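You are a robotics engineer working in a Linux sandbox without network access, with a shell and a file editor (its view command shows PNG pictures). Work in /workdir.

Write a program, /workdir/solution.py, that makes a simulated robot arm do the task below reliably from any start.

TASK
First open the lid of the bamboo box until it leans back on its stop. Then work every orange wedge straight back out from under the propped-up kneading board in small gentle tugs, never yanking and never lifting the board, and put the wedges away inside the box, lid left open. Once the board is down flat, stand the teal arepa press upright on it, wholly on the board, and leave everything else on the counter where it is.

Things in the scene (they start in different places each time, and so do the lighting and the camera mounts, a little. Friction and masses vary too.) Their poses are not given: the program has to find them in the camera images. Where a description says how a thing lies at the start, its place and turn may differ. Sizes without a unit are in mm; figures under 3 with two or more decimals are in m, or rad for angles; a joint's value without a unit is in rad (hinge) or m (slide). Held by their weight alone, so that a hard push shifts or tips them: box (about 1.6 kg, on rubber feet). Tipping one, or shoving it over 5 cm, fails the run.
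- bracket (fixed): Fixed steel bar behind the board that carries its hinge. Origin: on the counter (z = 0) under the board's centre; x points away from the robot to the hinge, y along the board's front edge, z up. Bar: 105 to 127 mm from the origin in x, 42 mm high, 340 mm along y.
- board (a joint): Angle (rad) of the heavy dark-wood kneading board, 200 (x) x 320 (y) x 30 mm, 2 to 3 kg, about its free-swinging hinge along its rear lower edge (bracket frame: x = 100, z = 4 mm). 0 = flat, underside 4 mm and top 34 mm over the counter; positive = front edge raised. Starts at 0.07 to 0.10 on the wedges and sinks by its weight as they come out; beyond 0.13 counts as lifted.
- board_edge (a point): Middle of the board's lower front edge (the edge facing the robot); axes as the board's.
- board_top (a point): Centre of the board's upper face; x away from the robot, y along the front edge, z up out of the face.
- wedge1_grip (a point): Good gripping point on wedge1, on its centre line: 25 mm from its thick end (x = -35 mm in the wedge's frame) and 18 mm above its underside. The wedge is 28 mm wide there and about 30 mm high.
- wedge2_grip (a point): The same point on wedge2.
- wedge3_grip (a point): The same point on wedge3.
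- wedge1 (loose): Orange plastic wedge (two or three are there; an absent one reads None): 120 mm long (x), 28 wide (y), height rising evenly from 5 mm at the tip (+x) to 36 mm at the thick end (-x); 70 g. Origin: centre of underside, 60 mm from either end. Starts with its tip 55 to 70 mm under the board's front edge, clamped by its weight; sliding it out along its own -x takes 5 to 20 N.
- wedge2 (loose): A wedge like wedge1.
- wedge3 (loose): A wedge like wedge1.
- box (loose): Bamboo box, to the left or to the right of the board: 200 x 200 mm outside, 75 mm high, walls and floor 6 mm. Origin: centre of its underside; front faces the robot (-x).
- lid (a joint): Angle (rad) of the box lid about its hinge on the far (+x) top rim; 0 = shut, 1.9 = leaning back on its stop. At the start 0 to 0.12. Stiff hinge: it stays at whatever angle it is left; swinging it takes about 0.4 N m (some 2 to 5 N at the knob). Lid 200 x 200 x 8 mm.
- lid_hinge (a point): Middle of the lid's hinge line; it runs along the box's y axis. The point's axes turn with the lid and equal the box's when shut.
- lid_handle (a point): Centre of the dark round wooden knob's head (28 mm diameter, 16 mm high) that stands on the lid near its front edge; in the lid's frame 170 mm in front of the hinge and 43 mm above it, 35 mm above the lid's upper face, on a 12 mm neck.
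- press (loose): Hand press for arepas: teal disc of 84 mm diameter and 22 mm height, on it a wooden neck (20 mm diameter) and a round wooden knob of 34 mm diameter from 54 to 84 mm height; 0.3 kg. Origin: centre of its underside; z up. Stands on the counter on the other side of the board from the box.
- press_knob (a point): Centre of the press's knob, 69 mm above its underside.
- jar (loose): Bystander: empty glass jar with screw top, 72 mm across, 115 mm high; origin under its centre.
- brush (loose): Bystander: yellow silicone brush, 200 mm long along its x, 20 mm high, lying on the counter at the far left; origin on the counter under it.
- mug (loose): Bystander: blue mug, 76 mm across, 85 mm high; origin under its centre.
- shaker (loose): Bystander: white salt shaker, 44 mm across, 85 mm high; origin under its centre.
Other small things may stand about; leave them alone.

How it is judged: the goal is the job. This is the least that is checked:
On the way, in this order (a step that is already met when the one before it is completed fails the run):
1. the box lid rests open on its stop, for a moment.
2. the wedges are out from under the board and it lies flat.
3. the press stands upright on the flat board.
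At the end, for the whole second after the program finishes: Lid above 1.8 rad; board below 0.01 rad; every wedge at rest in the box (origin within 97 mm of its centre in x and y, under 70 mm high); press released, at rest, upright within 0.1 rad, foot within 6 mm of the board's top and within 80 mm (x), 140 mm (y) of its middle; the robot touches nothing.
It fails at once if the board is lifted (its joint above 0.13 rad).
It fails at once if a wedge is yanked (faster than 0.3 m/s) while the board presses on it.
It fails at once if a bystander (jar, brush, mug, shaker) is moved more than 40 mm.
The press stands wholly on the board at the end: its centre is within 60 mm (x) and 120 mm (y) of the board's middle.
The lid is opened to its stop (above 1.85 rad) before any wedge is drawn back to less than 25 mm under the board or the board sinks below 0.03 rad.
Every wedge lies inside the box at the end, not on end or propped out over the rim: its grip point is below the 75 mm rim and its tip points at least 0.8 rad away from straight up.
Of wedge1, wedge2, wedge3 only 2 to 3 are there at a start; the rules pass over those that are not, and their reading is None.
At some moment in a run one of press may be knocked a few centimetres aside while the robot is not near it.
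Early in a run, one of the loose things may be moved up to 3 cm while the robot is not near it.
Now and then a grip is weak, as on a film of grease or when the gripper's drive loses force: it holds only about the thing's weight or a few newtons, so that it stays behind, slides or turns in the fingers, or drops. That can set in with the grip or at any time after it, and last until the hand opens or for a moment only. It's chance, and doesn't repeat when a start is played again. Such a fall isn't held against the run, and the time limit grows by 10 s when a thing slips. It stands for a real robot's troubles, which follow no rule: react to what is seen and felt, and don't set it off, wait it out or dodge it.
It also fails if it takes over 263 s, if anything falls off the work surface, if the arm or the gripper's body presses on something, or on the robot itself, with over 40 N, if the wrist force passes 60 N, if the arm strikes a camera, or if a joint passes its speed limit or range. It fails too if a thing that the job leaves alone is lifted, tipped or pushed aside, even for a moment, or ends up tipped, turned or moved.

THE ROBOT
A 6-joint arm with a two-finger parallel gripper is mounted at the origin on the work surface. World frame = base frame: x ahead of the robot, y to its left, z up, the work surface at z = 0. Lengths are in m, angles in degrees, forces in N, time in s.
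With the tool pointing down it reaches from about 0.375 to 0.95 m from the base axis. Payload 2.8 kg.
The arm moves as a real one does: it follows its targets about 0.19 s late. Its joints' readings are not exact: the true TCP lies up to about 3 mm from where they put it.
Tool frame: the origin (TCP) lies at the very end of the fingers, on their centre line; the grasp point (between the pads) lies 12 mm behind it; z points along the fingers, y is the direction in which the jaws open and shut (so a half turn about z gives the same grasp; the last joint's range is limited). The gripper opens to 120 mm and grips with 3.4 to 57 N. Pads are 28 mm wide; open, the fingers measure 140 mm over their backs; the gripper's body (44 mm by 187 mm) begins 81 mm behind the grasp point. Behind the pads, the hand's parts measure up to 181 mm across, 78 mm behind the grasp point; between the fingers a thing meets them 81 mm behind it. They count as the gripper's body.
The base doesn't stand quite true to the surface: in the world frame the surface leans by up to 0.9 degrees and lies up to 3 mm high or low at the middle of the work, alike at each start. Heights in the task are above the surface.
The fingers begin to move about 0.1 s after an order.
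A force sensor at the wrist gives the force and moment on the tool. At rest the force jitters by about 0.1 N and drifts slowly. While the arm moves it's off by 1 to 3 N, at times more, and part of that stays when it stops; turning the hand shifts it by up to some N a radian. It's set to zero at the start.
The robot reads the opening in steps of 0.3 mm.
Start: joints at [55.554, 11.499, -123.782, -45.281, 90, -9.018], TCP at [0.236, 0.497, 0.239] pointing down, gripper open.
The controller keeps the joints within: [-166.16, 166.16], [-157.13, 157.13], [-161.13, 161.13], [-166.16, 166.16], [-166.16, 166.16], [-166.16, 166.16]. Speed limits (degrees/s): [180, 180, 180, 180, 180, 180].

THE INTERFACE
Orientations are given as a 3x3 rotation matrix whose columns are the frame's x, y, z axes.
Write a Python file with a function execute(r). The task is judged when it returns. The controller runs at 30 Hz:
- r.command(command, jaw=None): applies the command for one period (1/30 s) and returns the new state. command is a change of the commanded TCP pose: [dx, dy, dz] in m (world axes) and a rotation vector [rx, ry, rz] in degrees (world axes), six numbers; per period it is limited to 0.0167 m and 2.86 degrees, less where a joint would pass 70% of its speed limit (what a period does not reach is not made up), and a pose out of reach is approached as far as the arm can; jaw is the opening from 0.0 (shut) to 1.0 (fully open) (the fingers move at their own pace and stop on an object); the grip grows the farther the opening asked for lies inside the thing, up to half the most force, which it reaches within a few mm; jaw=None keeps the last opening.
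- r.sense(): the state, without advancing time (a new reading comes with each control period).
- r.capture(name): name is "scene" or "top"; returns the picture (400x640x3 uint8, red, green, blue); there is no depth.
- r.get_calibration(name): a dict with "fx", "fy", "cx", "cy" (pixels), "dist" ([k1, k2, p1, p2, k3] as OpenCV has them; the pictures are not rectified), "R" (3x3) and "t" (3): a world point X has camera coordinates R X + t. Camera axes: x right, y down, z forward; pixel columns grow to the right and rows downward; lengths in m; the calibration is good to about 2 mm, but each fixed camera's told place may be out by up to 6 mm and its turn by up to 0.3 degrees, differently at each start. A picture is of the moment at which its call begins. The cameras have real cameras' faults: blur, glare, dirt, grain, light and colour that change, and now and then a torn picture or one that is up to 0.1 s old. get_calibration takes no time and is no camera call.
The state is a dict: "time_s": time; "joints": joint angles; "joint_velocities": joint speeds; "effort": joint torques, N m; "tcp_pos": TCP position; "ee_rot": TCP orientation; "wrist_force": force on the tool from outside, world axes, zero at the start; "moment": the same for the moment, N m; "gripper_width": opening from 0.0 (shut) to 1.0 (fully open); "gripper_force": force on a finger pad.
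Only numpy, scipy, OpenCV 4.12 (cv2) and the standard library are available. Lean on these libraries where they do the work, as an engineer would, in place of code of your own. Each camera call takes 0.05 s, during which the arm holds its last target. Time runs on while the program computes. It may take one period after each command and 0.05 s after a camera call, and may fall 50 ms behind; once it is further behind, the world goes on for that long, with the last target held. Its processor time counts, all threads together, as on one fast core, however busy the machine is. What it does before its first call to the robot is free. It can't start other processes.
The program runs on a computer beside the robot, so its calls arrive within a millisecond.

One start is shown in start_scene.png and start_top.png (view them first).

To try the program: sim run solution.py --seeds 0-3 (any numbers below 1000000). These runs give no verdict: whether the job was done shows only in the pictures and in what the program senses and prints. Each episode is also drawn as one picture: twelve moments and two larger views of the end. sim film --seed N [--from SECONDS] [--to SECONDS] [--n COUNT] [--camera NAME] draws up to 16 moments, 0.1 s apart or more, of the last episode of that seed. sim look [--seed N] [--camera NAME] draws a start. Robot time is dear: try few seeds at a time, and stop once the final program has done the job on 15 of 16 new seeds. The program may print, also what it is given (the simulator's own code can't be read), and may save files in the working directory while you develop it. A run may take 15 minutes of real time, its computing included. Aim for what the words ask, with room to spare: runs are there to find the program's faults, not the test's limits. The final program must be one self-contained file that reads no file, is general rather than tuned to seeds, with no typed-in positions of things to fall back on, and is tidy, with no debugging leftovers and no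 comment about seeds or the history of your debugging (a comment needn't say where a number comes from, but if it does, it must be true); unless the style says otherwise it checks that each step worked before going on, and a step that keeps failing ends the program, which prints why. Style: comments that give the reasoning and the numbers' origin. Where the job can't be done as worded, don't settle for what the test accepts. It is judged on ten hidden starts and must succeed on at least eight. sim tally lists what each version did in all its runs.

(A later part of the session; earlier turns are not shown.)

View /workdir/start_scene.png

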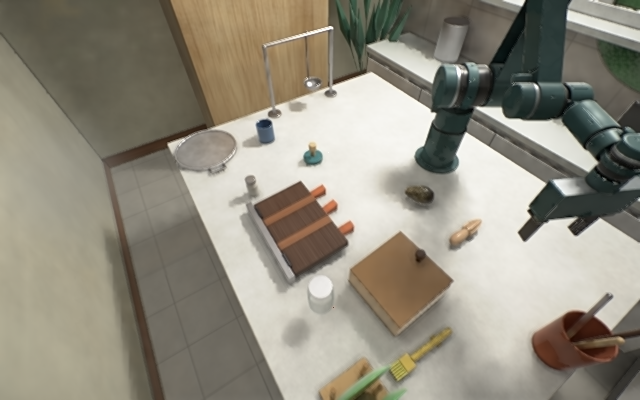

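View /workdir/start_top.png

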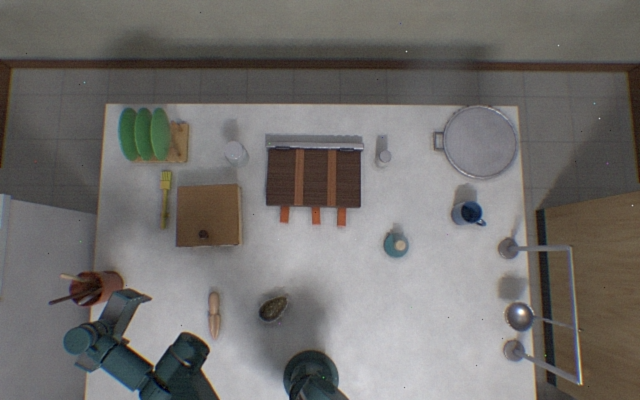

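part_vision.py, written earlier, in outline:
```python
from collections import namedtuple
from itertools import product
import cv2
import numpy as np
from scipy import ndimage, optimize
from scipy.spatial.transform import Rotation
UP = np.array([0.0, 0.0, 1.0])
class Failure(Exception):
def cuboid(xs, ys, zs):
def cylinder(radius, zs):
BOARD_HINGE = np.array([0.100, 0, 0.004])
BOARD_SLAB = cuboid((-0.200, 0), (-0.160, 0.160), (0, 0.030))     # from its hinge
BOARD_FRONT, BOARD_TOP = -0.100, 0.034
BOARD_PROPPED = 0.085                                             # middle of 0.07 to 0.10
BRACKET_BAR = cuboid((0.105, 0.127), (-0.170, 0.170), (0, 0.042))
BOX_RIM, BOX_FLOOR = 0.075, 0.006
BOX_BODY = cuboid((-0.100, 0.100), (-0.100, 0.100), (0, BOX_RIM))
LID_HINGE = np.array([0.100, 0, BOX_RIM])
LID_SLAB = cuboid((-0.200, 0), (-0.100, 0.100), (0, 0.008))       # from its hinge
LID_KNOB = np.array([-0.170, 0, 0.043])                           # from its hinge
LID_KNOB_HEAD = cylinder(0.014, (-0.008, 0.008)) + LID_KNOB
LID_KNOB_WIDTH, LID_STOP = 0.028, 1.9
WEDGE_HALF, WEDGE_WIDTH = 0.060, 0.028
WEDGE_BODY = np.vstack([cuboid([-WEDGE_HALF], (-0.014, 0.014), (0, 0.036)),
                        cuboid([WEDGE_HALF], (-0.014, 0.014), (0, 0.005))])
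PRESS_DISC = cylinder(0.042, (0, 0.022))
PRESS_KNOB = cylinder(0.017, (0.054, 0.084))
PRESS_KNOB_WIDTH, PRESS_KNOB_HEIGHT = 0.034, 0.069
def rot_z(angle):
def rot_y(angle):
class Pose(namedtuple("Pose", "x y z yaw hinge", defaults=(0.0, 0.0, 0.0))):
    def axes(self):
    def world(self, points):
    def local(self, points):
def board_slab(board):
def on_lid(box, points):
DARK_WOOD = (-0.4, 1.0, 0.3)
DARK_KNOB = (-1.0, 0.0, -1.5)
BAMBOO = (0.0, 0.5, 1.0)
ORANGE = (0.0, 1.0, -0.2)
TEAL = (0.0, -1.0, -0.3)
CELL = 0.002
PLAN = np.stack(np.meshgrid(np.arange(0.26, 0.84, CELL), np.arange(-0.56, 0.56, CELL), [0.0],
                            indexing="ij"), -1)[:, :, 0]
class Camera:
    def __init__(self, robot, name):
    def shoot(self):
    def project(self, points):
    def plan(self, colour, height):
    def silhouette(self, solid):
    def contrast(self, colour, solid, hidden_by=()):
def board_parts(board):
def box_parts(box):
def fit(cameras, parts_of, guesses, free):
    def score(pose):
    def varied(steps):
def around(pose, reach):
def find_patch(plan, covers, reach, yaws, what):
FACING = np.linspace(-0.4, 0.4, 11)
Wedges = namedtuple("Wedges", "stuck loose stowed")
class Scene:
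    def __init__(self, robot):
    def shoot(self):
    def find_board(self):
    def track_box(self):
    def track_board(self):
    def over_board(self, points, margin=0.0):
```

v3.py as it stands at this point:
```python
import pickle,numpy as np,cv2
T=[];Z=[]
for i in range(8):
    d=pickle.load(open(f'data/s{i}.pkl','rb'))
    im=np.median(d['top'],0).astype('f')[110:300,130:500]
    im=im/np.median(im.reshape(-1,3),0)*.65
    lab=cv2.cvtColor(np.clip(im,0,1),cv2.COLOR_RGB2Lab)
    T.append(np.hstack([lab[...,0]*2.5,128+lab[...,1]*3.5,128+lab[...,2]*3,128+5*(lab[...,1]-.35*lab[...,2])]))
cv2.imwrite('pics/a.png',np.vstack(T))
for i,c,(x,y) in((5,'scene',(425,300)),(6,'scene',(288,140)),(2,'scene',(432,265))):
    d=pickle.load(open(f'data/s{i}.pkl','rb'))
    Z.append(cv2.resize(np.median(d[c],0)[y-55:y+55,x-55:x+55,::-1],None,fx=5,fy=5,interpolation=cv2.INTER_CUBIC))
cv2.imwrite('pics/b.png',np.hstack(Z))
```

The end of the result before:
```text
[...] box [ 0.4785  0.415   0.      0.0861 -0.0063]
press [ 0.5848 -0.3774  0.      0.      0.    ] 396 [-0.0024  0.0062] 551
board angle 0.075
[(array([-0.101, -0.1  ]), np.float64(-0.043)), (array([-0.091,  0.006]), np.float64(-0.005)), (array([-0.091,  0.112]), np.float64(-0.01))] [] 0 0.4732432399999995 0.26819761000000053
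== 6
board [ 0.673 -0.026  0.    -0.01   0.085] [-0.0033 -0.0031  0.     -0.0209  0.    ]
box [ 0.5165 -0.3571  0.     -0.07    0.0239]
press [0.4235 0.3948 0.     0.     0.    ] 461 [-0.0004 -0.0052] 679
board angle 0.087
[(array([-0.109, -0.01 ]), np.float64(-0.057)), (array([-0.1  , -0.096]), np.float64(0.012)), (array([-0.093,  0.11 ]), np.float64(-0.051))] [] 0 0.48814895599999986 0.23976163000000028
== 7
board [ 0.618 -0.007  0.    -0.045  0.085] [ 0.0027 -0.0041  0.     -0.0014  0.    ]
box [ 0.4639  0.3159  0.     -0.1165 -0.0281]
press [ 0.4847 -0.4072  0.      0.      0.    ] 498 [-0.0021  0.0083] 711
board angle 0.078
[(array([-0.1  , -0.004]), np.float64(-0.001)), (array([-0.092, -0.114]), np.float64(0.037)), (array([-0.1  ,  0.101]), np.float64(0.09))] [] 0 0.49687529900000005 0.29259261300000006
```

```bash
cd /workdir; time sim run dev.py --seeds 1
```

```text
seed 1: stopped at 239.39 s: the program stopped with an error, or used up its computing time (239.39 s, 3.26 s of it while the program computed)
  peaks (forces smoothed over 0.04 s; joint_speed as a share of its limit): {'wrist_N': 10.01, 'joint_speed': 0.42}
  printed:
    Traceback (most recent call last):
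      File "/workdir/dev.py", line 742, in execute
        pickle.dump((w.L,w.I,cal),open('data/r%s.pkl'%tag,'wb'))
        ~~~~~~~~~~~^^^^^^^^^^^^^^^^^^^^^^^^^^^^^^^^^^^^^^^^^^^^^
    OSError: [Errno 27] File too large
    match box 0.89
    match board 0.78
    board [0.61  0.105 0.    0.072 0.085] [-0.0057  0.0024  0.     -0.0035  0.    ]
    box [ 0.487   0.4336  0.     -0.0086  0.0859]
    grasp t=14.4 shift -0.2 open 27.3 jaw 27.0 force 12.7 [-6.8  0.8 -0.2]
      lid 0.183 drag 4.1 [-3.6 -3.9 -2.6] [-0.7  0.2  0.2] 27.3 12.9
      lid 0.349 drag 4.5 [ 1.6 -2.6 -6.9] [-0.5 -0.3  0.1] 27.3 13.0
      lid 0.516 drag 3.6 [ 0.2 -3.5 -5.3] [ 0.1 -0.7 -0.4] 27.3 13.3
      lid 0.683 drag 4.2 [-2.3 -2.3 -3.5] [ 0.2 -1.2 -0.5] 27.3 13.6
      lid 0.849 drag 3.1 [-2.  -2.1 -5.6] [ 0.8 -1.2 -1.5] 27.3 14.0
      lid 1.016 drag 2.6 [-3.4 -4.1 -0.3] [ 0.8 -1.9 -1.6] 27.3 14.2
      lid 1.183 drag 3.7 [-3.6 -2.6  1.1] [ 0.8 -2.4 -1.4] 27.3 14.1
      lid 1.349 drag 3.2 [-2.2  0.8  0.2] [ 0.8 -2.5 -1.3] 27.3 14.1
      lid 1.516 drag 2.3 [-2.   3.5 -3.3] [ 0.8 -2.2 -1.5] 27.3 14.1
      lid 1.669 drag 2.5 [-3.7  0.8 -3.7] [ 0.7 -2.  -2.1] 27.3 14.1
      lid 1.743 drag 2.6 [-4.1 -0.7 -3.4] [ 0.5 -2.  -2.8] 27.3 14.1
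      lid 1.784 drag 2.0 [-3.3 -2.5 -2.7] [ 0.2 -2.1 -3.4] 27.3 14.2
      lid 1.792 drag 2.3 [-3.  -2.4 -1.9] [ 0.2 -2.2 -3.5] 27.3 14.2
      lid 1.800 drag 2.2 [-3.1 -3.  -1.2] [ 0.2 -2.3 -3.5] 27.3 14.2
      lid 1.808 drag 2.1 [-2.8 -2.6 -1.2] [ 0.1 -2.4 -3.6] 27.3 14.2
      lid 1.816 drag 1.9 [-2.7 -2.3 -0.5] [ 0.1 -2.4 -3.6] 27.3 14.2
      lid 1.824 drag 2.1 [-2.9 -2.  -1. ] [ 0.1 -2.5 -3.7] 27.3 14.2
      lid 1.832 drag 1.7 [-2.1 -2.5 -0.2] [ 0.1 -2.6 -3.7] 27.3 14.2
      lid 1.840 drag 2.5 [-2.5 -2.3  0.5] [ 0.1 -2.6 -3.7] 27.3 14.1
      lid 1.848 drag 2.1 [-1.8 -2.7  0.2] [ 0.1 -2.7 -3.7] 27.3 14.1
      lid 1.856 drag 2.3 [-1.9 -2.2  0.9] [ 0.1 -2.7 -3.7] 27.3 14.1
      lid 1.864 drag 2.2 [-1.6 -1.6  1.3] [ 0.1 -2.8 -3.7] 27.3 14.1
      lid 1.872 drag 2.2 [-1.2 -1.4  1.4] [ 0.1 -2.8 -3.7] 27.3 14.1
      lid 1.880 drag 1.6 [-2.  -1.1  3. ] [ 0.1 -2.8 -3.7] 27.3 14.1
    stop at 1.8856670324194478 [2.  1.5 2.2 1.8 1.9 1.6 1.6 3.3 5.1 5.4]
    look t=28.2 [0.0003 0.0001 0.0008]
    box [ 0.4897  0.4331  0.     -0.0148  1.8482]
    wedges 3 0 0.0
    grasp t=43.0 shift 7.8 open 29.9 jaw 30.0 force 1.0 [ 0.7 -1.9  0.1]
    tug depth 0.066 n 10/162 [ 0.1 -2.1 -2.2  0.2  6.9] [ 1.2 -0.5  0.3  1.   7. ] [0.461 0.185 0.007]
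    grasp t=50.3 shift 0.0 open 29.9 jaw 27.7 force 26.1 [ 0.1 -0.2  0.1]
    tug depth 0.052 n 144/144 [-0.9 -1.1 -1.7 26.1  6.7] [ 1.4  1.2  0.1 26.2  7. ] [0.389 0.096 0.007]
    grasp t=62.2 shift 0.0 open 29.4 jaw 27.0 force 26.7 [-0.   0.2 -0. ]
    tug depth 0.058 n 144/144 [-0.8 -0.5 -2.4 26.7  6.8] [ 1.3  1.3  0.7 26.8  7. ] [ 0.396 -0.004  0.007]
    look t=71.0 [0.0003 0.0002 0.0003]
    box [ 0.4894  0.4331  0.     -0.0131  1.8504]
    board angle 0.08
    loose [(array([0.427, 0.104, 0.   , 3.109, 0.   ]), 1331), (array([0.43 , 0.104, 0.   , 6.26 , 0.   ]), 1477)]
    loose [(array([ 0.434,  0.006,  0.   , -3.118,  0.   ]), 1315), (array([0.436, 0.005, 0.   , 0.009, 0.   ]), 1466)]
    wedges 1 2 0.0
    grasp t=87.3 shift 6.7 open 33.4 jaw 33.3 force 0.6 [ 0.2 -1.1 -1.5]
    tug depth 0.065 n 8/162 [ 0.2 -1.2 -1.4  0.1  7. ] [ 1.1 -0.4  0.2  0.6  7. ] [0.461 0.188 0.007]
    look t=91.6 [ 0.0003 -0.      0.0002]
    box [ 0.4897  0.433   0.     -0.0138  1.8479]
    board angle 0.08
    loose [(array([0.427, 0.104, 0.   , 3.107, 0.   ]), 1323), (array([0.43 , 0.104, 0.   , 6.257, 0.   ]), 1462)]
    loose [(array([ 0.434,  0.006,  0.   , -3.118,  0.   ]), 1297), (array([0.436, 0.005, 0.   , 0.008, 0.   ]), 1444)]
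    wedges 1 2 0.0
    grasp t=106.1 shift 8.2 open 28.8 jaw 28.2 force 22.6 [ 0.5 -1.2 -6.8]
    tug depth 0.064 n 103/162 [-0.4 -1.8 -9.8  0.   4.7] [ 4.8  1.5  4.6 22.6  6.9] [0.411 0.184 0.005]
    look t=113.3 [0.0002 0.0002 0.0003]
    box [ 0.4897  0.4331  0.     -0.015   1.8481]
    board angle 0.055
    loose [(array([0.427, 0.104, 0.   , 3.112, 0.   ]), 1336), (array([0.43 , 0.104, 0.   , 6.258, 0.   ]), 1476)]
    loose [(array([ 0.434,  0.006,  0.   , -3.119,  0.   ]), 1296), (array([0.436, 0.005, 0.   , 0.006, 0.   ]), 1449)]
    wedges 1 2 0.0
    grasp t=127.6 shift 6.5 open 28.5 jaw 28.2 force 2.0 [-0.  -2.1 -0.4]
    tug depth 0.039 n 27/126 [-0.5 -2.1 -0.9  0.2  7. ] [1.4 1.3 0.3 2.  7. ] [0.427 0.186 0.007]
    look t=132.4 [0.0003 0.0002 0.0003]
    box [ 0.4896  0.433   0.     -0.0145  1.8483]
    board angle 0.055
    loose [(array([0.428, 0.104, 0.   , 3.109, 0.   ]), 1324), (array([0.43 , 0.104, 0.   , 6.257, 0.   ]), 1462)]
    loose [(array([ 0.434,  0.006,  0.   , -3.119,  0.   ]), 1297), (array([0.437, 0.005, 0.   , 0.007, 0.   ]), 1442)]
    wedges 1 2 0.0
    grasp t=145.5 shift 5.8 open 28.5 jaw 27.7 force 27.8 [ 0.5 -1.2 -0.6]
    tug depth 0.039 n 93/126 [ 0.2 -1.5 -6.7  0.   5.8] [ 4.8  1.3  4.5 27.8  7. ] [0.398 0.187 0.007]
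    look t=152.2 [0.0005 0.0001 0.0004]
    box [ 0.4897  0.433   0.     -0.0148  1.8483]
    board angle -0.01
    loose [(array([0.428, 0.104, 0.   , 3.11 , 0.   ]), 1334), (array([0.43 , 0.104, 0.   , 6.258, 0.   ]), 1472)]
    loose [(array([ 0.434,  0.006,  0.   , -3.119,  0.   ]), 1291), (array([0.437, 0.005, 0.   , 0.009, 0.   ]), 1434)]
    wedges 1 2 0.0
    grasp t=159.6 shift 0.0 open 29.4 jaw 27.0 force 27.6 [-0.  -0.5 -0.2]
    tug depth -0.007 n 36/36 [-2.2 -0.8 -1.3 26.7  6.9] [ 1.1  0.2  0.1 27.6  7. ] [0.381 0.194 0.007]
    look t=164.2 [0.0002 0.0001 0.0003]
    box [ 0.4896  0.4332  0.     -0.0152  1.8486]
    board angle -0.017
    loose [(array([0.422, 0.203, 0.   , 3.083, 0.   ]), 1300), (array([0.425, 0.202, 0.   , 6.256, 0.   ]), 1430)]
    loose [(array([0.427, 0.104, 0.   , 3.109, 0.   ]), 1348), (array([0.43 , 0.104, 0.   , 6.257, 0.   ]), 1483)]
    loose [(array([ 0.434,  0.006,  0.   , -3.119,  0.   ]), 1296), (array([0.436, 0.005, 0.   , 0.008, 0.   ]), 1439)]
    wedges 0 3 0.0
    grasp t=171.8 shift 0.0 open 27.9 jaw 25.2 force 28.4 [-0.2  0.2  0.1]
    stowed z [0.4753 0.4814 0.0155] True
    grasp t=188.8 shift 0.0 open 27.9 jaw 25.2 force 28.4 [-0.3  0.   0.1]
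    stowed z [0.4738 0.3854 0.0155] True
    grasp t=205.4 shift 0.0 open 27.9 jaw 25.2 force 28.4 [-0.  -0.1  0.1]
    stowed z [0.4746 0.4334 0.0158] True
    look t=217.4 [0.0004 0.0002 0.0006]
    box [ 0.489   0.433   0.     -0.0147  1.8498]
    board angle -0.009
    wedges 0 0 4.335714285714285
    match press 0.93
    press [ 0.5294 -0.2925  0.      0.      0.    ] 455 [-0.0013  0.0029] 711
    grasp t=228.1 shift 0.0 open 33.4 jaw 30.5 force 28.5 [ 0.  -0.6 -0.4]
    press weight [ 0.2 -0.  -3.5]
    press down [0.6105 0.1051 0.0938] True
    look t=238.9 [0.0004 0.0001 0.0005]
    box [ 0.4891  0.433   0.     -0.015   1.8493]
    match press 0.96
    press [0.6121 0.116  0.034  0.     0.    ] 1069 [-0.0013 -0.0006] 738
    press on board [0.002 0.011 0.034]
    Done: lid open, wedges in the box, press on the flat board.
    log 21149
seed 1 drawn, picture: /workdir/pics/film_10_1.png
1 run

real	4m58.616s
user	0m0.028s
sys	0m0.012s
```

View /workdir/pics/film_10_1.png

```bash
cd /workdir; ls -la data; sim film --seed 1 --from 12 --to 45 --n 12
```

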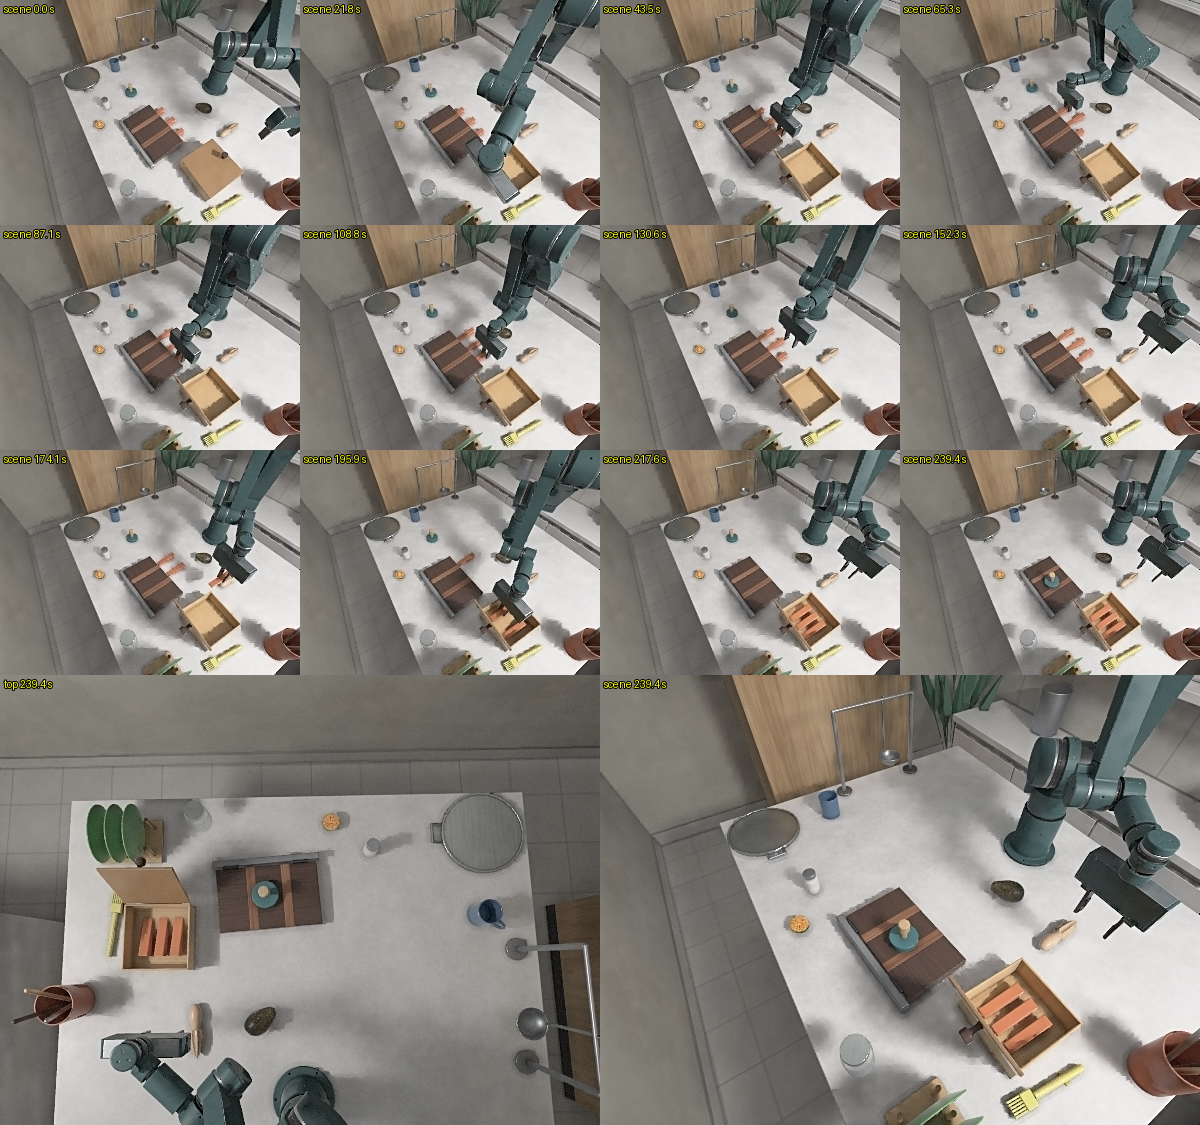

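```text
total 156872
drwxr-xr-x 2 agent agent     4096 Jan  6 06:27 .
drwxr-xr-x 4 agent agent     4096 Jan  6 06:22 ..
-rw-r--r-- 1 agent agent  7469643 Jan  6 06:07 kin.pkl
-rw-r--r-- 1 agent agent 67108864 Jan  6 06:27 r21149.pkl
-rw-r--r-- 1 agent agent 10754108 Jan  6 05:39 s0.pkl
-rw-r--r-- 1 agent agent 10754108 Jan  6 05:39 s1.pkl
-rw-r--r-- 1 agent agent 10754108 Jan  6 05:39 s2.pkl
-rw-r--r-- 1 agent agent 10754108 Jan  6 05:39 s3.pkl
-rw-r--r-- 1 agent agent 10754108 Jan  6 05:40 s4.pkl
-rw-r--r-- 1 agent agent 10754108 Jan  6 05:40 s5.pkl
-rw-r--r-- 1 agent agent 10754108 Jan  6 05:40 s6.pkl
-rw-r--r-- 1 agent agent 10754108 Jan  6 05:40 s7.pkl
picture: /workdir/pics/part_0_1.png
```

```bash
cd /workdir; cat > rec.py <<'E'
import pickle,numpy as np
u=pickle._Unpickler(open('data/r21149.pkl','rb'))
try:u.load()
except Exception as e:print(repr(e))
L=[v for v in u.memo.values() if isinstance(v,dict) and 'tcp_pos' in v]
I=[v for v in u.memo.values() if isinstance(v,tuple) and len(v)==2 and isinstance(v[0],str) and v[0] in('top','scene')]
d=pickle.load(open('data/s1.pkl','rb'))
S=[{c:np.median([x[1] for x in I[k+o:k+o+5]],0).astype(np.uint8) for c,o in(('top',0),('scene',5))} for k in range(0,len(I)-9,10)]
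pickle.dump((L,S,{c:d['c'+c] for c in('top','scene')}),open('data/r1.pkl','wb'))
E
python3 rec.py; rm data/r21149.pkl
python3 - <<'E'
s=open('part_log.py').read()
s=s.replace("pickle.dump((w.L,w.I,cal)","I=w.I;S=[{c:np.median([x[1] for x in I[k+o:k+o+5]],0).astype(np.uint8) for c,o in(('top',0),('scene',5))} for k in range(0,len(I)-9,10)]\n        pickle.dump((w.L,S,cal)")
open('part_log.py','w').write(s)
E
cat > tr.py <<'E'
import pickle,sys,numpy as np
L,S,cal=pickle.load(open(f'data/r{sys.argv[1]}.pkl','rb'));a,b,k=map(float,sys.argv[2:5])
for s in [s for s in L if a<=s['time_s']<=b][::int(k)]: print('%.2f'%s['time_s'],(s['tcp_pos']*1e3).round(1),s['wrist_force'].round(1),s['moment'].round(2),'jaw %.1f w %.1f f %.1f'%(s['jaw']*120,s['gripper_width']*120,s['gripper_force']))
E
cat > ov.py <<'E'
import pickle,sys
from part_vision import *
class R:
    def __init__(s,tag): s.L,s.S,s.cal=pickle.load(open(f'data/r{tag}.pkl','rb'));s.k=0
    def capture(s,c): return s.S[s.k][c]
    def get_calibration(s,c): return s.cal[c]
def draw(s,r,solids,centre,half=75,z=4):
    row=[]
    for c in s.cameras:
        im=cv2.resize(np.ascontiguousarray(r.capture(c.name)[...,::-1]),None,fx=z,fy=z,interpolation=cv2.INTER_CUBIC)
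        for so in solids: cv2.polylines(im,[np.int32((c.silhouette(so)[0]*z+(z-1)/2)*16)],True,(0,255,0),1,cv2.LINE_AA,4)
        row.append(cv2.getRectSubPix(im,(2*half*z,)*2,tuple(c.project(np.array(centre))*z)))
    return np.vstack(row)
if __name__=='__main__':
    T=[]
    for a in sys.argv[1:]:
        tag,k=a.split(':');r=R(tag);s=Scene(r)
        for r.k in range(1,int(k)+1): s.shoot();s.track_box()
        T.append(draw(s,r,[s.box.world(BOX_BODY),on_lid(s.box,LID_SLAB),on_lid(s.box,LID_KNOB_HEAD),board_slab(s.board)],s.box.world([.04,0,.1])))
    cv2.imwrite('pics/a.png',np.hstack(T))
E
python3 ov.py 1:0 1:1; python3 tr.py 1 11 14.5 6;echo; python3 tr.py 1 23.6 25.6 3; echo; python3 tr.py 1 98 110.2 7; echo;python3 tr.py 1 109.3 110 1;python3 tr.py 1 148.4 149 1
```

View /workdir/pics/a.png

```text
EOFError()
match box 0.89
match board 0.78
board [0.61  0.105 0.    0.072 0.085] [-0.0057  0.0024  0.     -0.0035  0.    ]
box [ 0.487   0.4336  0.     -0.0086  0.0859]
match box 0.89
match board 0.78
board [0.61  0.105 0.    0.072 0.085] [-0.0057  0.0024  0.     -0.0035  0.    ]
box [ 0.487   0.4336  0.     -0.0086  0.0859]
box [ 0.4897  0.4331  0.     -0.0148  1.8482]
11.03 [421.  432.8 119.9] [ 2.3 -4.4  0.3] [-0.92 -0.49  0.04] jaw 27.8 w 27.9 f 2.4
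11.22 [421.  432.7 119.9] [ 2.9 -3.8  0. ] [-0.8  -0.63  0.04] jaw 27.8 w 27.9 f 2.1
11.43 [420.9 432.7 119.9] [ 3.7 -3.2 -0.4] [-0.69 -0.75  0.04] jaw 27.8 w 27.9 f 2.0
11.62 [420.8 432.7 119.9] [ 3.8 -3.  -0.2] [-0.62 -0.8   0.04] jaw 27.8 w 27.9 f 1.9
11.82 [420.1 432.7 119.5] [ 3.5 -2.4  0. ] [-0.52 -0.74  0.03] jaw 27.8 w 27.9 f 1.8
12.03 [419.9 432.6 119.4] [2.1 0.1 0.5] [ 0.02 -0.43  0.01] jaw 27.5 w 27.9 f 1.5
12.22 [419.7 432.3 119.4] [ 2.2  3.4 -3.4] [ 0.58 -0.51  0.05] jaw 27.0 w 27.3 f 11.4
12.43 [419.9 432.1 120.1] [ 0.7  3.9 -3.3] [ 0.71 -0.22  0.06] jaw 27.0 w 27.3 f 12.8
12.62 [420.  431.9 120.4] [-0.9  4.6 -2.6] [0.81 0.1  0.07] jaw 27.0 w 27.3 f 12.8
12.82 [420.1 431.7 120.3] [-2.2  4.9 -1.8] [0.86 0.32 0.08] jaw 27.0 w 27.3 f 12.8
13.03 [420.1 431.7 120.3] [-2.3  5.1 -1.9] [0.91 0.35 0.07] jaw 27.0 w 27.3 f 12.8
13.22 [420.1 431.7 120.3] [-2.2  5.  -2.1] [0.92 0.35 0.08] jaw 27.0 w 27.3 f 12.8
13.43 [420.1 431.7 120.4] [-2.1  5.  -2.1] [0.92 0.35 0.08] jaw 27.0 w 27.3 f 12.8
13.62 [420.1 431.7 120.3] [-1.9  5.1 -1.9] [0.92 0.35 0.08] jaw 27.0 w 27.3 f 12.8
13.82 [420.1 431.7 120.3] [-2.1  5.1 -2.3] [0.93 0.35 0.09] jaw 27.0 w 27.3 f 12.8
14.03 [420.1 431.8 120.4] [-3.5  3.6 -1.8] [0.7  0.63 0.11] jaw 27.0 w 27.3 f 12.7
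14.22 [420.2 431.8 120.3] [-7.2  1.3  0.5] [0.21 1.34 0.12] jaw 27.0 w 27.3 f 12.7
14.43 [420.2 431.8 120.3] [-7.2  1.1  0.5] [0.18 1.39 0.1 ] jaw 27.0 w 27.3 f 12.7

23.62 [672.4 429.8 212.4] [-2.2 -1.9  1.7] [-0.38  0.31  0.08] jaw 27.0 w 27.3 f 14.1
23.73 [673.3 429.8 211.8] [-2.5 -1.5  1.5] [-0.33  0.3   0.07] jaw 27.0 w 27.3 f 14.1
23.82 [674.1 429.8 211.3] [-1.4 -1.5  1.9] [-0.31  0.27  0.07] jaw 27.0 w 27.3 f 14.1
23.93 [675.  429.7 210.7] [-1.7 -1.1  2.2] [-0.25  0.25  0.06] jaw 27.0 w 27.3 f 14.1
24.02 [675.9 429.7 210.2] [-2.4 -0.8  3.8] [-0.3   0.5   0.08] jaw 27.0 w 27.3 f 14.1
24.12 [676.5 429.8 209.9] [-4.1 -2.1  4.9] [-0.45  0.8   0.1 ] jaw 27.0 w 27.3 f 14.1
24.23 [677.4 429.7 209.5] [-3.5 -1.1  5.2] [-0.31  0.71  0.08] jaw 30.7 w 27.3 f 14.1
24.32 [677.3 430.  209.5] [0.2 0.3 1.2] [ 0.05 -0.19 -0.01] jaw 41.7 w 28.8 f 0.0
24.43 [677.3 429.5 208.9] [0.3 0.1 0.2] [ 0.02 -0.22 -0.  ] jaw 52.7 w 38.0 f 0.0
24.52 [677.  429.7 209.2] [0.2 0.6 0.3] [ 0.03 -0.19 -0.01] jaw 60.0 w 48.9 f 0.0
24.62 [676.7 429.3 208.6] [-0.5  0.4 -0.1] [ 0.  -0.2  0. ] jaw 60.0 w 58.1 f 0.0
24.73 [676.9 429.5 209.2] [0.1 0.7 0.9] [ 0.01 -0.19 -0.  ] jaw 60.0 w 59.9 f 0.0
24.82 [676.7 429.4 208.7] [-0.3  0.4  0.3] [ 0.01 -0.19 -0.  ] jaw 60.0 w 59.9 f 0.0
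24.93 [676.8 429.4 209.1] [-0.1  0.4  0.7] [ 0.01 -0.2  -0.  ] jaw 60.0 w 59.9 f 0.0
25.02 [675.8 428.9 209.5] [ 0.5  0.3 -0.2] [ 0.02 -0.22 -0.01] jaw 60.0 w 59.9 f 0.0
25.12 [675.4 428.7 218.1] [ 1.1  0.2 -0.4] [ 0.   -0.21 -0.  ] jaw 60.0 w 59.9 f 0.0
25.23 [677.1 429.6 236.9] [-0.2 -0.2  1. ] [ 0.02 -0.19 -0.01] jaw 60.0 w 59.9 f 0.0
25.32 [677.6 429.8 255.7] [0.2 0.3 1.8] [ 0.01 -0.2   0.  ] jaw 60.0 w 59.9 f 0.0
25.43 [677.6 429.8 274. ] [-1.5  0.6  1.7] [ 0.01 -0.19 -0.  ] jaw 60.0 w 59.9 f 0.0
25.52 [678. 430. 291.] [-0.3 -0.3 -0.1] [ 0.   -0.18 -0.  ] jaw 60.0 w 59.9 f 0.0

98.00 [468.1 195.3   7.4] [-0.3  0.3  0.7] [ 0.   -0.01 -0.01] jaw 50.7 w 55.8 f 0.0
98.23 [468.1 195.2   7.3] [-0.1  0.4  0.8] [ 0.01 -0.    0.  ] jaw 46.0 w 48.6 f 0.0
98.47 [468.2 193.9   7.2] [-1.  -4.3  1.8] [-0.91  0.14 -0.07] jaw 43.2 w 44.0 f 2.2
98.70 [468.2 193.6   7.2] [-1.5 -5.   2.2] [-1.07  0.21 -0.09] jaw 43.2 w 43.2 f 2.6
98.93 [468.2 193.5   7.2] [-1.4 -5.1  2. ] [-1.06  0.21 -0.09] jaw 43.2 w 43.2 f 2.6
99.17 [468.2 193.5   7.2] [-1.9 -5.3  1.3] [-1.07  0.25 -0.1 ] jaw 43.2 w 43.2 f 2.7
99.40 [468.2 193.6   7.2] [-1.6 -5.2  1. ] [-1.06  0.25 -0.09] jaw 43.2 w 43.2 f 2.6
99.63 [468.2 193.5   7.2] [-1.6 -5.3  1.2] [-1.08  0.28 -0.11] jaw 43.2 w 43.2 f 2.7
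99.87 [468.1 193.7   7.2] [-2.3 -5.2  0.8] [-1.04  0.41 -0.12] jaw 43.2 w 43.2 f 2.6
100.10 [468.1 193.6   7.2] [-2.5 -5.2  1. ] [-1.05  0.45 -0.11] jaw 43.2 w 43.2 f 2.6
100.33 [468.2 193.6   7.3] [-3.9 -3.   0.2] [-0.65  0.69 -0.11] jaw 43.2 w 43.2 f 1.6
100.57 [470.4 193.    8.4] [-0.5  0.6  0.8] [0.   0.01 0.  ] jaw 41.0 w 43.2 f 0.0
100.80 [469.4 191.4   7.9] [-0.4  0.2  0.7] [ 0.01 -0.   -0.  ] jaw 36.3 w 38.9 f 0.0
101.03 [469.4 189.6   7.8] [ 0.8 -3.2  1.8] [-0.71 -0.22 -0.03] jaw 34.8 w 35.1 f 1.7
101.27 [469.2 189.7   7.8] [ 1.1 -2.5  2.1] [-0.59 -0.31 -0.01] jaw 34.8 w 34.8 f 1.4
101.50 [469.  189.8   7.9] [ 1.5 -2.5  2.6] [-0.62 -0.38 -0.01] jaw 34.8 w 34.8 f 1.4
101.73 [468.8 190.    7.9] [ 1.4 -2.2  3.1] [-0.56 -0.33 -0.01] jaw 34.8 w 34.8 f 1.3
101.97 [467.9 190.    7. ] [ 0.5 -0.8  1.7] [-0.27 -0.19 -0.01] jaw 34.3 w 34.8 f 0.6
102.20 [467.9 189.5   6.9] [-0.1 -1.9  2.5] [-0.48 -0.06 -0.03] jaw 33.7 w 34.0 f 1.1
102.43 [467.9 189.4   6.9] [-0.4 -1.8  2.7] [-0.46  0.   -0.03] jaw 33.7 w 33.7 f 1.1
102.67 [467.9 189.4   6.9] [-0.6 -1.4  2.7] [-0.37  0.02 -0.03] jaw 33.7 w 33.7 f 0.9
102.90 [467.9 189.3   6.8] [-0.4 -0.7  1.5] [-0.22 -0.   -0.02] jaw 32.3 w 33.4 f 0.5
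103.13 [468.  188.3   6.8] [-1.5 -2.4  2.9] [-0.59  0.22 -0.05] jaw 31.2 w 31.4 f 1.4
103.37 [468.  188.2   6.8] [-1.9 -2.7  3.3] [-0.6   0.28 -0.06] jaw 31.2 w 31.1 f 1.4
103.60 [468.  188.1   6.7] [-1.8 -2.1  2.9] [-0.49  0.26 -0.05] jaw 31.2 w 31.1 f 1.2
103.83 [468.  188.1   6.8] [-0.  -0.9  2. ] [-0.28 -0.07 -0.01] jaw 30.7 w 31.1 f 0.7
104.07 [468.  187.7   6.8] [ 0.1 -1.7  2.2] [-0.47 -0.07 -0.02] jaw 30.0 w 30.2 f 1.1
104.30 [468.  187.6   6.7] [ 0.1 -1.6  2.2] [-0.42 -0.09 -0.01] jaw 30.0 w 29.9 f 1.0
104.53 [468.  187.6   6.8] [ 0.4 -1.5  2.4] [-0.41 -0.14 -0.02] jaw 30.0 w 29.9 f 1.0
104.77 [468.  187.6   6.8] [ 0.6 -1.3  1. ] [-0.34 -0.17 -0.01] jaw 30.0 w 29.9 f 0.8
105.00 [468.  187.5   6.8] [ 0.3 -1.1  0.7] [-0.3  -0.14 -0.01] jaw 29.3 w 29.9 f 0.8
105.23 [468.  187.2   6.9] [ 1.2 -1.2 -3.1] [-0.31 -0.33 -0.1 ] jaw 29.0 w 29.1 f 5.7
105.47 [467.9 187.1   6.9] [ 0.9 -1.3 -3.7] [-0.33 -0.26 -0.14] jaw 28.2 w 28.8 f 14.2
105.70 [467.9 187.    6.9] [ 0.4 -1.4 -4.8] [-0.37 -0.16 -0.13] jaw 28.2 w 28.8 f 23.0
105.93 [467.9 187.    6.9] [ 0.2 -1.2 -6.2] [-0.31 -0.11 -0.11] jaw 28.2 w 28.8 f 22.7
106.17 [467.9 187.    6.9] [ 0.1 -1.  -6.3] [-0.3  -0.09 -0.09] jaw 28.2 w 28.8 f 22.6
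106.40 [465.7 187.    7.2] [ 1.   0.1 -8.2] [ 0.02 -0.19  0.02] jaw 28.2 w 28.8 f 21.3
106.63 [460.7 185.7   7.7] [ 0.3  0.  -8.1] [-0.14 -0.03 -0.08] jaw 28.2 w 28.5 f 13.1
106.87 [460.5 185.5   8.3] [-0.4 -1.  -8.4] [-0.29  0.06 -0.11] jaw 28.2 w 28.5 f 10.1
107.10 [454.5 186.3   7.1] [ 1.8 -0.5 -6.1] [-0.13 -0.41 -0.02] jaw 28.2 w 28.5 f 9.0
107.33 [451.7 186.3   6.8] [ 2.5 -0.3 -0.9] [-0.14 -0.65 -0.02] jaw 28.2 w 28.5 f 8.6
107.57 [449.8 186.4   6.7] [ 4.  -0.1  3. ] [-0.05 -0.85 -0.01] jaw 28.2 w 28.5 f 8.4
107.80 [440.4 185.8   4.8] [2.8 0.4 0.8] [ 0.05 -0.67 -0.06] jaw 28.2 w 28.2 f 1.7
108.03 [439.3 185.8   4.8] [ 2.8  0.2 -0. ] [ 0.07 -0.6  -0.04] jaw 28.2 w 28.2 f 1.5
108.27 [434.2 185.6   4.9] [0.8 1.4 0.5] [ 0.15 -0.19 -0.02] jaw 28.2 w 28.2 f 0.5
108.50 [430.1 185.4   4.9] [0.3 1.5 0. ] [ 0.22 -0.19 -0.01] jaw 28.2 w 28.2 f 0.5
108.73 [429.4 185.3   5.3] [0.7 1.1 0.5] [ 0.22 -0.22 -0.02] jaw 28.2 w 28.2 f 0.5
108.97 [422.4 185.    5.1] [-0.1  1.2  1.2] [ 0.25 -0.21 -0.01] jaw 28.2 w 28.2 f 0.6
109.20 [420.8 185.    5.2] [1.  1.5 0.4] [ 0.24 -0.22 -0.  ] jaw 28.2 w 28.2 f 0.6
109.43 [417.  184.7   5.3] [0.5 1.4 0.4] [ 0.25 -0.22 -0.  ] jaw 28.2 w 28.2 f 0.6
109.67 [411.2 184.1   4.9] [-0.1  0.1  0.7] [ 0.02 -0.   -0.  ] jaw 28.2 w 28.2 f 0.0
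109.90 [411.1 184.2   5.1] [-0.3 -0.   0.5] [ 0.01  0.   -0.  ] jaw 30.6 w 28.2 f 0.0
110.13 [411.1 184.3   5.2] [-0.2  0.   0.7] [ 0.01  0.   -0.01] jaw 47.6 w 38.0 f 0.0

109.30 [420.3 185.    5.3] [0.8 1.2 0.5] [ 0.24 -0.23 -0.01] jaw 28.2 w 28.2 f 0.6
109.33 [419.9 185.    5.3] [1.3 1.4 1. ] [ 0.24 -0.23 -0.02] jaw 28.2 w 28.2 f 0.5
109.37 [419.1 184.9   5.4] [1.1 1.5 0.2] [ 0.25 -0.24 -0.  ] jaw 28.2 w 28.2 f 0.6
109.40 [418.2 184.8   5.4] [1.  0.6 0.5] [ 0.23 -0.24 -0.01] jaw 28.2 w 28.2 f 0.6
109.43 [417.  184.7   5.3] [0.5 1.4 0.4] [ 0.25 -0.22 -0.  ] jaw 28.2 w 28.2 f 0.6
109.47 [415.8 184.7   5.3] [0.6 1.6 0.2] [ 0.24 -0.21 -0.  ] jaw 28.2 w 28.2 f 0.6
109.50 [414.6 184.6   5.2] [0.5 0.8 1. ] [ 0.24 -0.2  -0.  ] jaw 28.2 w 28.2 f 0.5
109.53 [413.5 184.4   5. ] [0.4 0.7 1.1] [ 0.05 -0.02 -0.01] jaw 28.2 w 28.2 f 0.0
109.57 [412.3 184.2   4.8] [-1.   0.4 -0.1] [ 0.03  0.03 -0.  ] jaw 28.2 w 28.2 f 0.0
109.60 [411.5 184.    4.6] [-0.2  0.4 -0. ] [-0.02  0.02 -0.  ] jaw 28.2 w 28.2 f 0.0
109.63 [411.2 184.1   4.7] [-0.2  0.4  0.5] [ 0.01  0.   -0.01] jaw 28.2 w 28.2 f 0.0
109.67 [411.2 184.1   4.9] [-0.1  0.1  0.7] [ 0.02 -0.   -0.  ] jaw 28.2 w 28.2 f 0.0
109.70 [411.2 184.2   4.9] [-0.1  0.   0.7] [-0.01 -0.01 -0.01] jaw 28.2 w 28.2 f 0.0
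109.73 [411.1 184.2   5. ] [-0.3  0.   0.7] [ 0.01 -0.01 -0.  ] jaw 28.2 w 28.2 f 0.0
109.77 [411.1 184.2   5. ] [-0.4  0.   0.7] [ 0.01 -0.   -0.01] jaw 28.2 w 28.2 f 0.0
109.80 [411.1 184.2   5. ] [-0.2  0.2  0.6] [-0.   -0.01 -0.  ] jaw 28.2 w 28.2 f 0.0
109.83 [411.1 184.3   5.1] [-0.1  0.1  0.7] [ 0.    0.   -0.01] jaw 28.2 w 28.2 f 0.0
109.87 [411.2 184.2   5.1] [-0.3 -0.1  0.6] [ 0.01 -0.   -0.01] jaw 28.2 w 28.2 f 0.0
109.90 [411.1 184.2   5.1] [-0.3 -0.   0.5] [ 0.01  0.   -0.  ] jaw 30.6 w 28.2 f 0.0
109.93 [411.1 184.2   5.1] [-0.2 -0.   0.7] [ 0.02 -0.01  0.  ] jaw 33.0 w 28.2 f 0.0
109.97 [411.1 184.2   5.1] [-0.1 -0.1  0.6] [ 0.01 -0.01 -0.01] jaw 35.4 w 28.2 f 0.0
110.00 [411.1 184.2   5.1] [-0.3 -0.   0.8] [ 0.01 -0.01 -0.  ] jaw 37.9 w 29.4 f 0.0
148.43 [399.  187.    6.5] [0.5 0.2 3.9] [-0.02 -0.23  0.  ] jaw 27.7 w 28.5 f 27.7
148.46 [398.9 187.    6.5] [0.5 0.2 3.7] [-0.   -0.21  0.  ] jaw 27.7 w 28.5 f 27.7
148.49 [398.8 187.    6.5] [0.4 0.3 3.3] [-0.02 -0.2  -0.  ] jaw 27.7 w 28.5 f 27.7
148.53 [398.8 187.    6.5] [0.4 0.3 2.6] [-0.01 -0.19  0.01] jaw 27.7 w 28.5 f 27.7
148.56 [398.7 186.9   6.5] [ 0.5 -0.1  1.2] [-0.11 -0.08 -0.04] jaw 27.7 w 28.2 f 0.0
148.59 [398.2 187.    6.2] [0.3 0.5 0.3] [ 0.04 -0.03  0.05] jaw 27.7 w 27.9 f 2.2
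148.62 [397.9 187.    6.2] [-0.2  0.5  0.1] [ 0.04 -0.01 -0.  ] jaw 27.7 w 27.9 f 11.1
148.66 [397.9 186.8   6.3] [ 0.2 -0.2  0.5] [-0.03 -0.02 -0.  ] jaw 27.7 w 27.9 f 7.3
148.69 [397.9 186.9   6.5] [-0.4  0.4  0.4] [ 0.01  0.01 -0.01] jaw 27.7 w 27.9 f 5.4
148.72 [398.  186.9   6.6] [-0.5  0.1  0.2] [ 0.01  0.01 -0.  ] jaw 27.7 w 27.9 f 5.0
148.76 [398.1 186.9   6.7] [-0.7 -0.2  0.2] [0.01 0.01 0.01] jaw 27.7 w 27.9 f 4.9
148.79 [398.1 186.9   6.8] [-0.6  0.3  0.1] [ 0.01  0.01 -0.01] jaw 27.7 w 27.9 f 4.9
148.82 [398.2 187.    6.8] [-0.6  0.3  0.4] [ 0.01  0.01 -0.  ] jaw 27.7 w 27.9 f 4.9
148.86 [398.3 187.    6.9] [-0.2  0.3  0.2] [ 0.01  0.   -0.01] jaw 27.7 w 27.9 f 4.9
148.89 [398.3 187.    6.9] [-0.4  0.2  0.3] [ 0.    0.01 -0.  ] jaw 27.7 w 27.9 f 4.9
148.93 [398.4 187.    7. ] [-0.4  0.5  0.4] [ 0.01  0.   -0.01] jaw 30.1 w 27.9 f 4.9
148.96 [398.4 187.    7. ] [-0.4  0.3  0.4] [-0.    0.01 -0.  ] jaw 32.6 w 27.9 f 4.9
148.99 [398.4 187.    7. ] [-0.5  0.3  0.4] [0.01 0.   0.  ] jaw 35.1 w 27.9 f 4.9
```

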